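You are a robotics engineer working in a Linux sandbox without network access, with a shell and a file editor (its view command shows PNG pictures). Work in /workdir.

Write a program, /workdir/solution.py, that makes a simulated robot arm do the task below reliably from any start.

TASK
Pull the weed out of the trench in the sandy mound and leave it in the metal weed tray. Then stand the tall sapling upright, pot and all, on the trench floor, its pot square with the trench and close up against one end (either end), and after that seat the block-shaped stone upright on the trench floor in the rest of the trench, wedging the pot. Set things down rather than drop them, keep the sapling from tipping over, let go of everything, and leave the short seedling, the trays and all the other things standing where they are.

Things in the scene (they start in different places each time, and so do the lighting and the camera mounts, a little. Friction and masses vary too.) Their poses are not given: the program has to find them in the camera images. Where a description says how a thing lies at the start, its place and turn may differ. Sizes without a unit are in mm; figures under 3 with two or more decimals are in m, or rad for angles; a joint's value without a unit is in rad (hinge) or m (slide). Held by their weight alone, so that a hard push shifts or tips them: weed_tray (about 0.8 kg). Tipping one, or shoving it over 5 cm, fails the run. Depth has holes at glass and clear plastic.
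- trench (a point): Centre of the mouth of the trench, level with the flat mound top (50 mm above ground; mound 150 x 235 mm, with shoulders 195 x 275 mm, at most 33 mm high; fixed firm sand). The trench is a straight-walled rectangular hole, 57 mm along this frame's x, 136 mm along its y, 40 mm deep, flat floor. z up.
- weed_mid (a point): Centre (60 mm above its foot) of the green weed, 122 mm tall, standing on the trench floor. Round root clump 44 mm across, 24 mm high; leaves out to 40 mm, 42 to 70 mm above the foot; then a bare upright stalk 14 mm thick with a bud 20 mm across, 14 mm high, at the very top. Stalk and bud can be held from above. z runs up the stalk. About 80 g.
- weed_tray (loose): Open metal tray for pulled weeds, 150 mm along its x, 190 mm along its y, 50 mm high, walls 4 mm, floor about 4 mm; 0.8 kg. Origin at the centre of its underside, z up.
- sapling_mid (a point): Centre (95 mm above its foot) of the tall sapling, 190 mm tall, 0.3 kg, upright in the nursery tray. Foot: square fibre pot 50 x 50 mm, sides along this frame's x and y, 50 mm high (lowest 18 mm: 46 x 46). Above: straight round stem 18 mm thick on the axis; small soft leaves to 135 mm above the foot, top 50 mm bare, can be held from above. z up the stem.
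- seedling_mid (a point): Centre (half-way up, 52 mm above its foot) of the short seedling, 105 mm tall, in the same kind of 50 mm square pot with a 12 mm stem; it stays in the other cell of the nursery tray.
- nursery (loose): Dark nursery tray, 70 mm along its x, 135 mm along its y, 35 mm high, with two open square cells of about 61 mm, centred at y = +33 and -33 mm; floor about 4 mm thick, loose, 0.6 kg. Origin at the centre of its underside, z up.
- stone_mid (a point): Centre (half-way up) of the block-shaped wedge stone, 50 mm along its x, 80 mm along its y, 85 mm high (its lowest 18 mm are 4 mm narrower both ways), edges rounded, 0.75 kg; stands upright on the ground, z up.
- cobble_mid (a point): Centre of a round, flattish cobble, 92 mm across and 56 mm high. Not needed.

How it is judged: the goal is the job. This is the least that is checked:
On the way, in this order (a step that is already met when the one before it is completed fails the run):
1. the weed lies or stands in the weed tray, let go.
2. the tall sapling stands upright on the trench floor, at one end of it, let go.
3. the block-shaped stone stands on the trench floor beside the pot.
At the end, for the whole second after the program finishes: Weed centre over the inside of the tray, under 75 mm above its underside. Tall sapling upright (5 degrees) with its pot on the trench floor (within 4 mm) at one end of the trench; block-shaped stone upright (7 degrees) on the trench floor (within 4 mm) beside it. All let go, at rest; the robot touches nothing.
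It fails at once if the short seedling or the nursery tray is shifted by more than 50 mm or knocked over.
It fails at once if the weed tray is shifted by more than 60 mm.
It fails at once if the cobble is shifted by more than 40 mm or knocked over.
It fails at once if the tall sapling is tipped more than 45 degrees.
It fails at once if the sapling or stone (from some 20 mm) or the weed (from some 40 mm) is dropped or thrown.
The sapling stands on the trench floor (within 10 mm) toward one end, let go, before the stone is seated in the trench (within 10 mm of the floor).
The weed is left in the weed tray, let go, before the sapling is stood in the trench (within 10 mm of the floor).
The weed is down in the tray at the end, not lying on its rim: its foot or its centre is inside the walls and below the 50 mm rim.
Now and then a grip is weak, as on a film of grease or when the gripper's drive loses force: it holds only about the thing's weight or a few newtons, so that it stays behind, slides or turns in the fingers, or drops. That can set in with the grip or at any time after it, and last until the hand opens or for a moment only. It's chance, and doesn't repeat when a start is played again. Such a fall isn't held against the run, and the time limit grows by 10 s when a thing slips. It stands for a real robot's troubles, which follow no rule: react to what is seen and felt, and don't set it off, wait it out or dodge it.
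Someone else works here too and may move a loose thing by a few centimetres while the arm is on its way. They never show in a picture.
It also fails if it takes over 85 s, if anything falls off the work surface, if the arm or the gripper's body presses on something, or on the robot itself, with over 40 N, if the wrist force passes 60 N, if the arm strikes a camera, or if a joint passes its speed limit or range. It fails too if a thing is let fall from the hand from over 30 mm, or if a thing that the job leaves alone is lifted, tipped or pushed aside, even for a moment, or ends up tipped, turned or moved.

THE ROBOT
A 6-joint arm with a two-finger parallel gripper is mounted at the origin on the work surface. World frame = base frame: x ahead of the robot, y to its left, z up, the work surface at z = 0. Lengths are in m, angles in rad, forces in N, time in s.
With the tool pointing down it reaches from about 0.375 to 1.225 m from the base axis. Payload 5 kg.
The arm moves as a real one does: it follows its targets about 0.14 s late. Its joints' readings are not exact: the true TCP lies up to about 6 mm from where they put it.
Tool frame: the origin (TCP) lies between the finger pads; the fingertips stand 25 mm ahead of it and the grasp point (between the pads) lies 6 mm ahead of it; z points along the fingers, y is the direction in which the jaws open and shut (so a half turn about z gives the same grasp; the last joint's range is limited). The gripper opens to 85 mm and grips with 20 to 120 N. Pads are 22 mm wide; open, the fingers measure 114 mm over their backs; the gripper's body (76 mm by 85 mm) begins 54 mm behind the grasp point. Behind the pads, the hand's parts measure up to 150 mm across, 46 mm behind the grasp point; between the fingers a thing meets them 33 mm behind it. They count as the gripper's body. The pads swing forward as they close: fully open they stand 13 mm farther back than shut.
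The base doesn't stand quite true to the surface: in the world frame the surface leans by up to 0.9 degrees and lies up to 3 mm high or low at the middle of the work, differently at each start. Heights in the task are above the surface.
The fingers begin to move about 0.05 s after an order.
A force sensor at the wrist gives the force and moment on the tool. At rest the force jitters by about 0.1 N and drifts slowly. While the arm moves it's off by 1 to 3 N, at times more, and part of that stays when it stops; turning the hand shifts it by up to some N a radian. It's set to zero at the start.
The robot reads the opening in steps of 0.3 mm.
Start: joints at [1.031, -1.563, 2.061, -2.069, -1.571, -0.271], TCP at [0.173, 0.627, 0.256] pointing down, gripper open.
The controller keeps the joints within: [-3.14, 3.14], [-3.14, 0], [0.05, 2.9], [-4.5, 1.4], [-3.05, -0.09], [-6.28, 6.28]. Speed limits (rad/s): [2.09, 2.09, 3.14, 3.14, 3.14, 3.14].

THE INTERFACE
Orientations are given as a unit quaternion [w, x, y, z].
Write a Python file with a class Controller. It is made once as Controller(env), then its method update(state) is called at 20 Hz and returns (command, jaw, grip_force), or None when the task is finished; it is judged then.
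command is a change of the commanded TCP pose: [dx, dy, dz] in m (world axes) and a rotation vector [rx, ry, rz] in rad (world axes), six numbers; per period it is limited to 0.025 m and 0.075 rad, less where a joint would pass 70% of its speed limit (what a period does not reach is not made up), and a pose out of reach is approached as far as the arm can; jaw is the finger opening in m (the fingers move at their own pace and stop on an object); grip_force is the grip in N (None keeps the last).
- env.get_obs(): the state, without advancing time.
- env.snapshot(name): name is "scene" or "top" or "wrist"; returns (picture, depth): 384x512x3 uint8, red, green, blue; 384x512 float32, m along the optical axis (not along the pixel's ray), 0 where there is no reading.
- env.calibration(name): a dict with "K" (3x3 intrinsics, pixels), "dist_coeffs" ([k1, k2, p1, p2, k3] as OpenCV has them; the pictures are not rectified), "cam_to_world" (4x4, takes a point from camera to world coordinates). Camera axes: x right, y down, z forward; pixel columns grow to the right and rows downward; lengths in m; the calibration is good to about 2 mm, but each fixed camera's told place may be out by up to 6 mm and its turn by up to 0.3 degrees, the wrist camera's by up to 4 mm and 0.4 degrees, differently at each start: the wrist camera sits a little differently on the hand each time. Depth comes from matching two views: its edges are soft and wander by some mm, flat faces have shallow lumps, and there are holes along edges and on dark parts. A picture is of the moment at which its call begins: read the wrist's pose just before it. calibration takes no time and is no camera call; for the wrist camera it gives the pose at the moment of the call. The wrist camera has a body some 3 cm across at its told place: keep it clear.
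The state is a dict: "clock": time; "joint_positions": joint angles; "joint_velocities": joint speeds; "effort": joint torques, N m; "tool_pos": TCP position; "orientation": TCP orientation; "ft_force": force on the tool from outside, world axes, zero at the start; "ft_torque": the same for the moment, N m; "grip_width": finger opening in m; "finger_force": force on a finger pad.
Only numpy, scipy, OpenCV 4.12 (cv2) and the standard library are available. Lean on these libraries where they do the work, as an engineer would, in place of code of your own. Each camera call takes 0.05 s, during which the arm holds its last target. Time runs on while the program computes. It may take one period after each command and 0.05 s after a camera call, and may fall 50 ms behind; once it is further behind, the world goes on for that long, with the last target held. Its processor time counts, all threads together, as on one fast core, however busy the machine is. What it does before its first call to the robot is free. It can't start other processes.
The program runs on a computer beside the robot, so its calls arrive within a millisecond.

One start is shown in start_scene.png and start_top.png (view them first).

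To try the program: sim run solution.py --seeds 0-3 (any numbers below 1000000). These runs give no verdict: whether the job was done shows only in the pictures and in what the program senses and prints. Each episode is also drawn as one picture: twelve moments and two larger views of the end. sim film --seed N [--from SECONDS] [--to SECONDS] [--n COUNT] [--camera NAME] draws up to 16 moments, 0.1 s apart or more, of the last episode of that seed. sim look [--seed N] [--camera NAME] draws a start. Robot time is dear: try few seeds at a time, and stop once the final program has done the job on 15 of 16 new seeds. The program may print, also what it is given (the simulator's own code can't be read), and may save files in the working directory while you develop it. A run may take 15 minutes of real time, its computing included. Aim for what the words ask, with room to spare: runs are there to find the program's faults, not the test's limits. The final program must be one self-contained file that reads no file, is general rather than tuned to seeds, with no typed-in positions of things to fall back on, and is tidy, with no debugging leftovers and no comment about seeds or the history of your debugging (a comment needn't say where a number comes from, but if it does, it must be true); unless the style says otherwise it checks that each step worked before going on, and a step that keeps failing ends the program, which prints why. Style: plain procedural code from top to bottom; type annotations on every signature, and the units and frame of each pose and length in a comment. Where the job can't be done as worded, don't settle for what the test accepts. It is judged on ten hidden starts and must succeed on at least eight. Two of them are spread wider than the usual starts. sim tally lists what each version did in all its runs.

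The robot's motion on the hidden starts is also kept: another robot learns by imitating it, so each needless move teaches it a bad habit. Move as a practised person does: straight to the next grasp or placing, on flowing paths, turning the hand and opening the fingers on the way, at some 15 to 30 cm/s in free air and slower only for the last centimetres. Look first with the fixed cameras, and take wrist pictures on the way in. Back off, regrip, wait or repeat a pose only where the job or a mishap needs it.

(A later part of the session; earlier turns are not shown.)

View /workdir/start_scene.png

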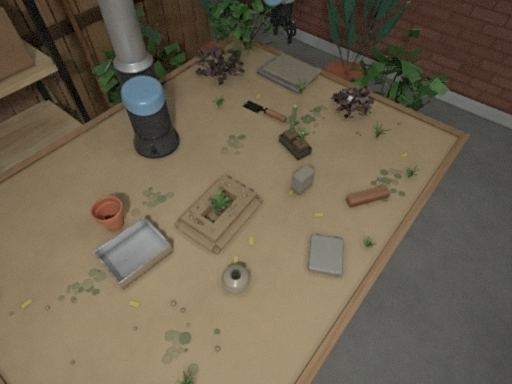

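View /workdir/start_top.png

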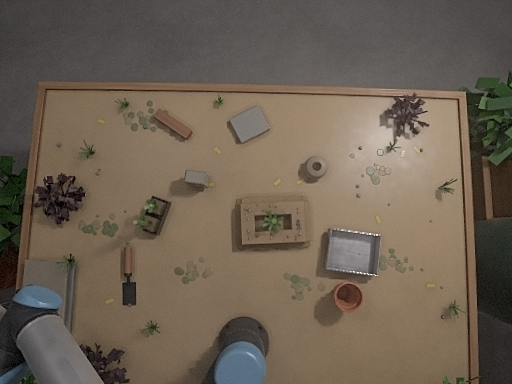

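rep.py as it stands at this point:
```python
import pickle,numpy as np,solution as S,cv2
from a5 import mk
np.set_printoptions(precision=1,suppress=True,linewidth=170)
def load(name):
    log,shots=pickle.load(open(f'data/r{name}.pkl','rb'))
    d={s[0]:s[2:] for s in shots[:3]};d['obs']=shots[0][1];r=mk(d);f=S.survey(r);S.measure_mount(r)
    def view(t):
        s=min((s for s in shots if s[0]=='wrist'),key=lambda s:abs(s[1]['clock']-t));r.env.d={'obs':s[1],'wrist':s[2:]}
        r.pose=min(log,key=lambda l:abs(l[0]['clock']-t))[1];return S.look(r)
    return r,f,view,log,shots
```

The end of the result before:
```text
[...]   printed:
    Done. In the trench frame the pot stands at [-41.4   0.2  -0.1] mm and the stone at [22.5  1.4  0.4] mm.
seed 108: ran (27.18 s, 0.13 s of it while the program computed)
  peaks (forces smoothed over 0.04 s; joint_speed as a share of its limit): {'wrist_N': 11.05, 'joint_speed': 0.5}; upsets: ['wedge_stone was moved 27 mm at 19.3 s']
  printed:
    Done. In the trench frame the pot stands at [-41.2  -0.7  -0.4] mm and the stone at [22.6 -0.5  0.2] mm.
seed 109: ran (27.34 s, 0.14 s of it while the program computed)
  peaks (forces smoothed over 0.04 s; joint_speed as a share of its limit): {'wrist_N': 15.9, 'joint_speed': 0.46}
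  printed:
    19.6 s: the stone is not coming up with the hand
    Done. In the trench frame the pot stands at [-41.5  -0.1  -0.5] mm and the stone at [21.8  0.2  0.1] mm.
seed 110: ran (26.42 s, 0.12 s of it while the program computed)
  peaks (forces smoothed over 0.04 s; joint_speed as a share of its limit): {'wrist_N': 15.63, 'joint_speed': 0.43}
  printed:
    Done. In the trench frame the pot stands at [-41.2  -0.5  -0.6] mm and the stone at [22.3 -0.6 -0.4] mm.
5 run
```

```bash
cd /workdir; sim run solution.py --seeds 111-115 | grep -v drawn; python3 - <<'E'
import cv2,glob,numpy as np
t=[]
for k in range(100,116):
    im=cv2.imread(sorted(glob.glob(f'pics/film_*_{k}.png'))[-1])
    x=np.hstack([cv2.resize(im[450:675,900:1200][20:200,30:270],(400,300)),cv2.resize(im[675:,150:430],(187,300)),cv2.resize(im[760:1060,700:1100],(400,300))])
    cv2.putText(x,str(k),(5,22),0,.7,(0,255,255),2);t.append(x)
for g in (0,1):cv2.imwrite(f'pics/end{g}.png',np.vstack([np.hstack(t[i:i+2]) for i in range(8*g,8*g+8,2)]))
E
sim tally | tail -8
```

View /workdir/pics/end0.png

View /workdir/pics/end1.png

```text
seed 111: ran (26.68 s, 0.13 s of it while the program computed)
  peaks (forces smoothed over 0.04 s; joint_speed as a share of its limit): {'wrist_N': 19.13, 'joint_speed': 0.46}
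  printed:
    Done. In the trench frame the pot stands at [-41.7  -0.6  -0.5] mm and the stone at [22.  -0.5 -0. ] mm.
seed 112: ran (27.02 s, 0.12 s of it while the program computed)
  peaks (forces smoothed over 0.04 s; joint_speed as a share of its limit): {'wrist_N': 15.84, 'joint_speed': 0.3}
  printed:
    Done. In the trench frame the pot stands at [-41.1  -0.8   0. ] mm and the stone at [22.5 -0.7  0.5] mm.
seed 113: ran (26.63 s, 0.13 s of it while the program computed)
  peaks (forces smoothed over 0.04 s; joint_speed as a share of its limit): {'wrist_N': 17.48, 'joint_speed': 0.33}
  printed:
    Done. In the trench frame the pot stands at [-41.1  -0.6  -0.2] mm and the stone at [22.7 -1.   0.4] mm.
seed 114: ran (25.02 s, 0.12 s of it while the program computed)
  peaks (forces smoothed over 0.04 s; joint_speed as a share of its limit): {'wrist_N': 15.84, 'joint_speed': 0.34}
  printed:
    Done. In the trench frame the pot stands at [-41.1  -0.6  -0.3] mm and the stone at [22.7 -0.3  0.2] mm.
seed 115: ran (31.07 s, 0.12 s of it while the program computed)
  peaks (forces smoothed over 0.04 s; joint_speed as a share of its limit): {'wrist_N': 22.78, 'joint_speed': 0.39}
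  printed:
    13.8 s: the sapling slipped out of the fingers
    Done. In the trench frame the pot stands at [-41.6  -0.6   0.4] mm and the stone at [22.5 -0.1  0.9] mm.
5 run
version 3, dev.py: 2 runs, on seeds 0-1; peak wrist force 24 N, highest fall 0 mm, largest shift of a thing to be left alone 0 mm
version 4, dev.py: 8 runs, on seeds 2-9; peak wrist force 33 N, highest fall 0 mm, largest shift of a thing to be left alone 0 mm
version 5, dev.py: 6 runs, on seeds 10-15; peak wrist force 15 N, highest fall 0 mm, largest shift of a thing to be left alone 0 mm
version 6, dev.py: 4 runs, on seeds 16-19; peak wrist force 9 N, highest fall 88 mm, largest shift of a thing to be left alone 4 mm
version 7, dev.py: 4 runs, on seeds 16-19; peak wrist force 78 N, highest fall 81 mm, largest shift of a thing to be left alone 3 mm
version 8, dev.py: 4 runs, on seeds 16-19; peak wrist force 11 N, highest fall 81 mm, largest shift of a thing to be left alone 0 mm
version 9, dev.py: 3 runs, on seeds 16-18; peak wrist force 14 N, highest fall 80 mm, largest shift of a thing to be left alone 1 mm
version 10, solution.py as it stands: 16 runs, on seeds 100-115; peak wrist force 23 N, highest fall 0 mm, largest shift of a thing to be left alone 0 mm
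```

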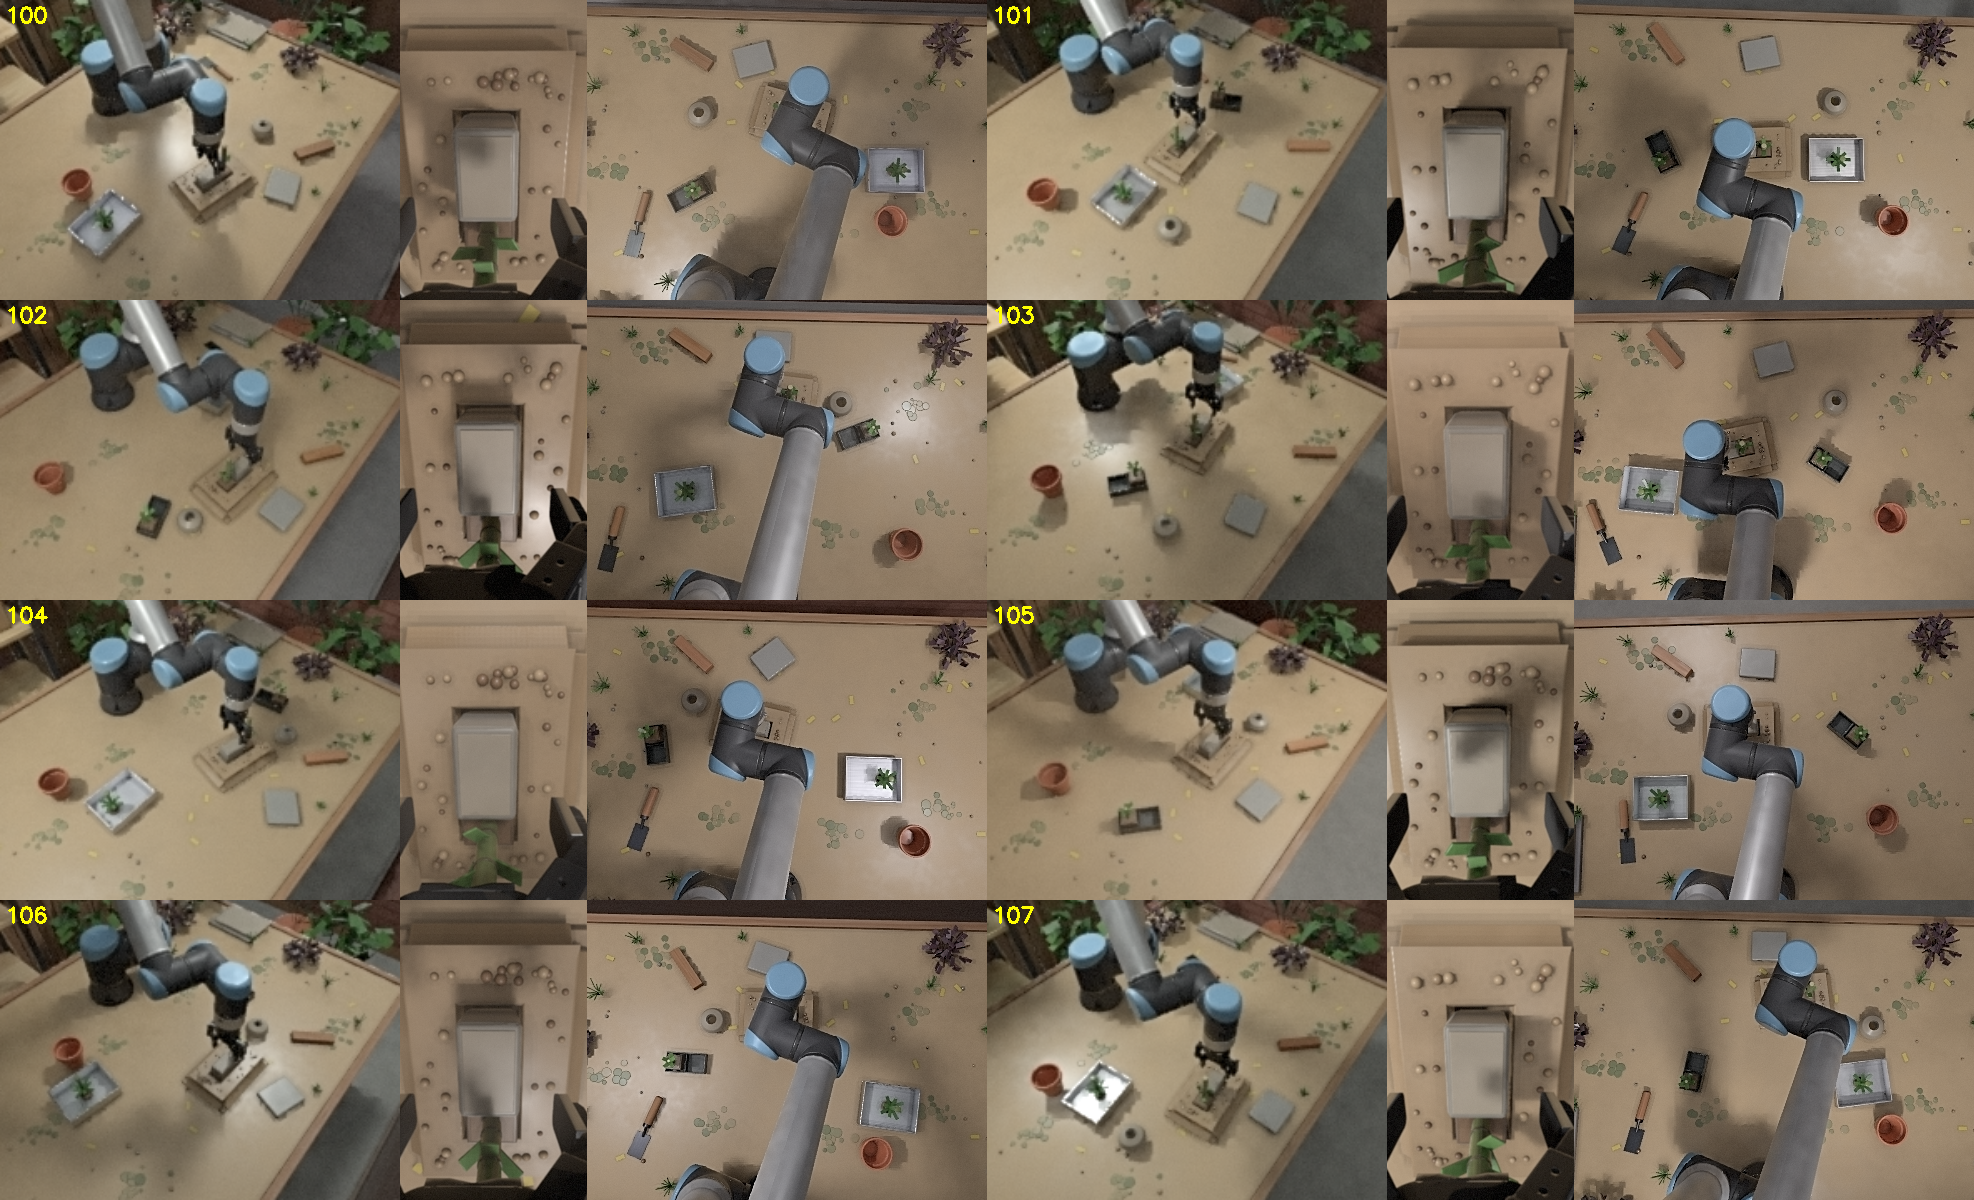

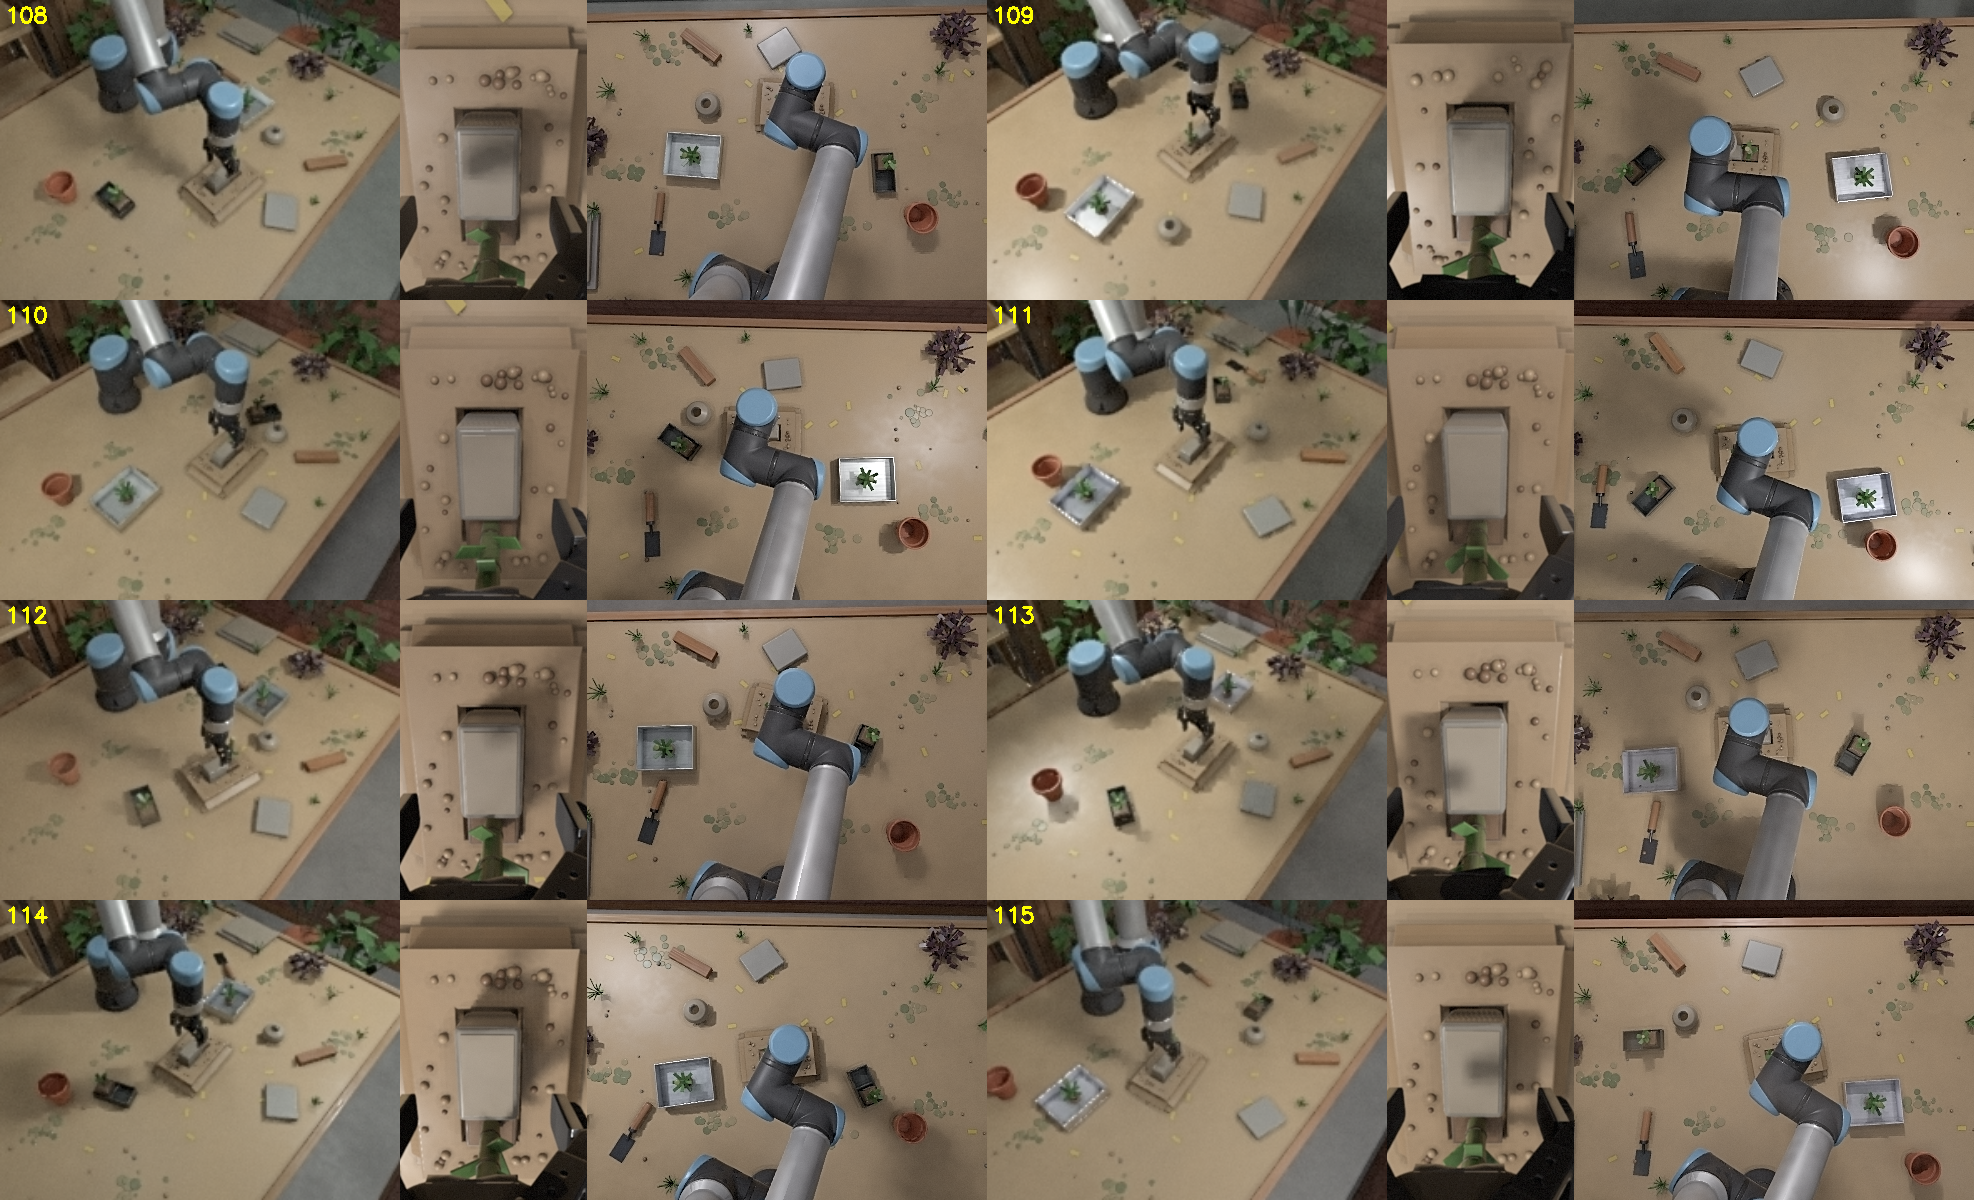

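```bash
cd /workdir; sim film --seed 104 --from 5.8 --to 8.6 --n 8 --camera wrist; cp $(ls -t pics/part* | head -1) pics/f.png; sim film --seed 115 --from 12.8 --to 16.4 --n 8 --camera wrist;  cp $(ls -t pics/part* | head -1) pics/g.png; cat > a10.py <<'E'
from rep import *
import glob
for f in sorted(glob.glob('data/r*.pkl')):
    r,fo,view,log,shots=load(f[6:11]);r.poses=dict(fo);g=r.ground.copy()
    for s in shots[3:]:
        l=min(log,key=lambda l:abs(l[0]['clock']-s[1]['clock']))
        if s[0]=='wrist' and l[4]=='weed' and np.linalg.norm(s[1]['tool_pos'][:2]-fo['tray'][:2])<.08:
            v=view(s[1]['clock']);r.poses['tray']=fo['tray'];S.note_tray(r,v)
            print(f,'hand',S.in_frame(fo['tray'],v.hand[:3])[:2]*1e3,'shift',S.in_frame(fo['tray'],r.poses['tray'][:3])[:2]*1e3)
E
python3 a10.py
```

View /workdir/pics/f.png

View /workdir/pics/g.png

```text
picture: /workdir/pics/part_3_104.png
picture: /workdir/pics/part_4_115.png
data/r02418.pkl hand [-40.9 -29.2] shift [-12.  -0.]
data/r03960.pkl hand [-37.1   0.5] shift [-12.  -6.]
data/r12161.pkl hand [-32.8 -16.4] shift [-0.1 -5.9]
data/r20047.pkl hand [ -9.7 -33.4] shift [ 5.2 -6.8]
data/r21334.pkl hand [-40.4 -30. ] shift [-5.9  0.8]
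data/r28899.pkl hand [-16.7 -18.3] shift [ -4.5 -12.7]
data/r30172.pkl hand [ 21.  -16.5] shift [0. 6.]
data/r35219.pkl hand [ 34.  -16.1] shift [-0. -0.]
data/r40675.pkl hand [-45.4 -17.9] shift [-17.9   5.9]
data/r44544.pkl hand [-41.1 -26. ] shift [-11.9   1.5]
data/r46246.pkl hand [-39.5 -28.6] shift [-6.  6.]
data/r50538.pkl hand [ 33.4 -16. ] shift [0.8 6. ]
data/r53193.pkl hand [-14.7 -47.1] shift [-12.  -0.]
data/r54240.pkl hand [-36.8  -7.9] shift [-12.   6.]
data/r57075.pkl hand [ 31.4 -20.3] shift [0.8 5.9]
data/r72219.pkl hand [ 26.9 -25.8] shift [0. 0.]
data/r80810.pkl hand [ 34.9 -12. ] shift [ 6. -0.]
data/r84000.pkl hand [  1.9 -43. ] shift [-11.8  -1.7]
data/r89743.pkl hand [-49.5  -4.2] shift [-6.7 -5.2]
```

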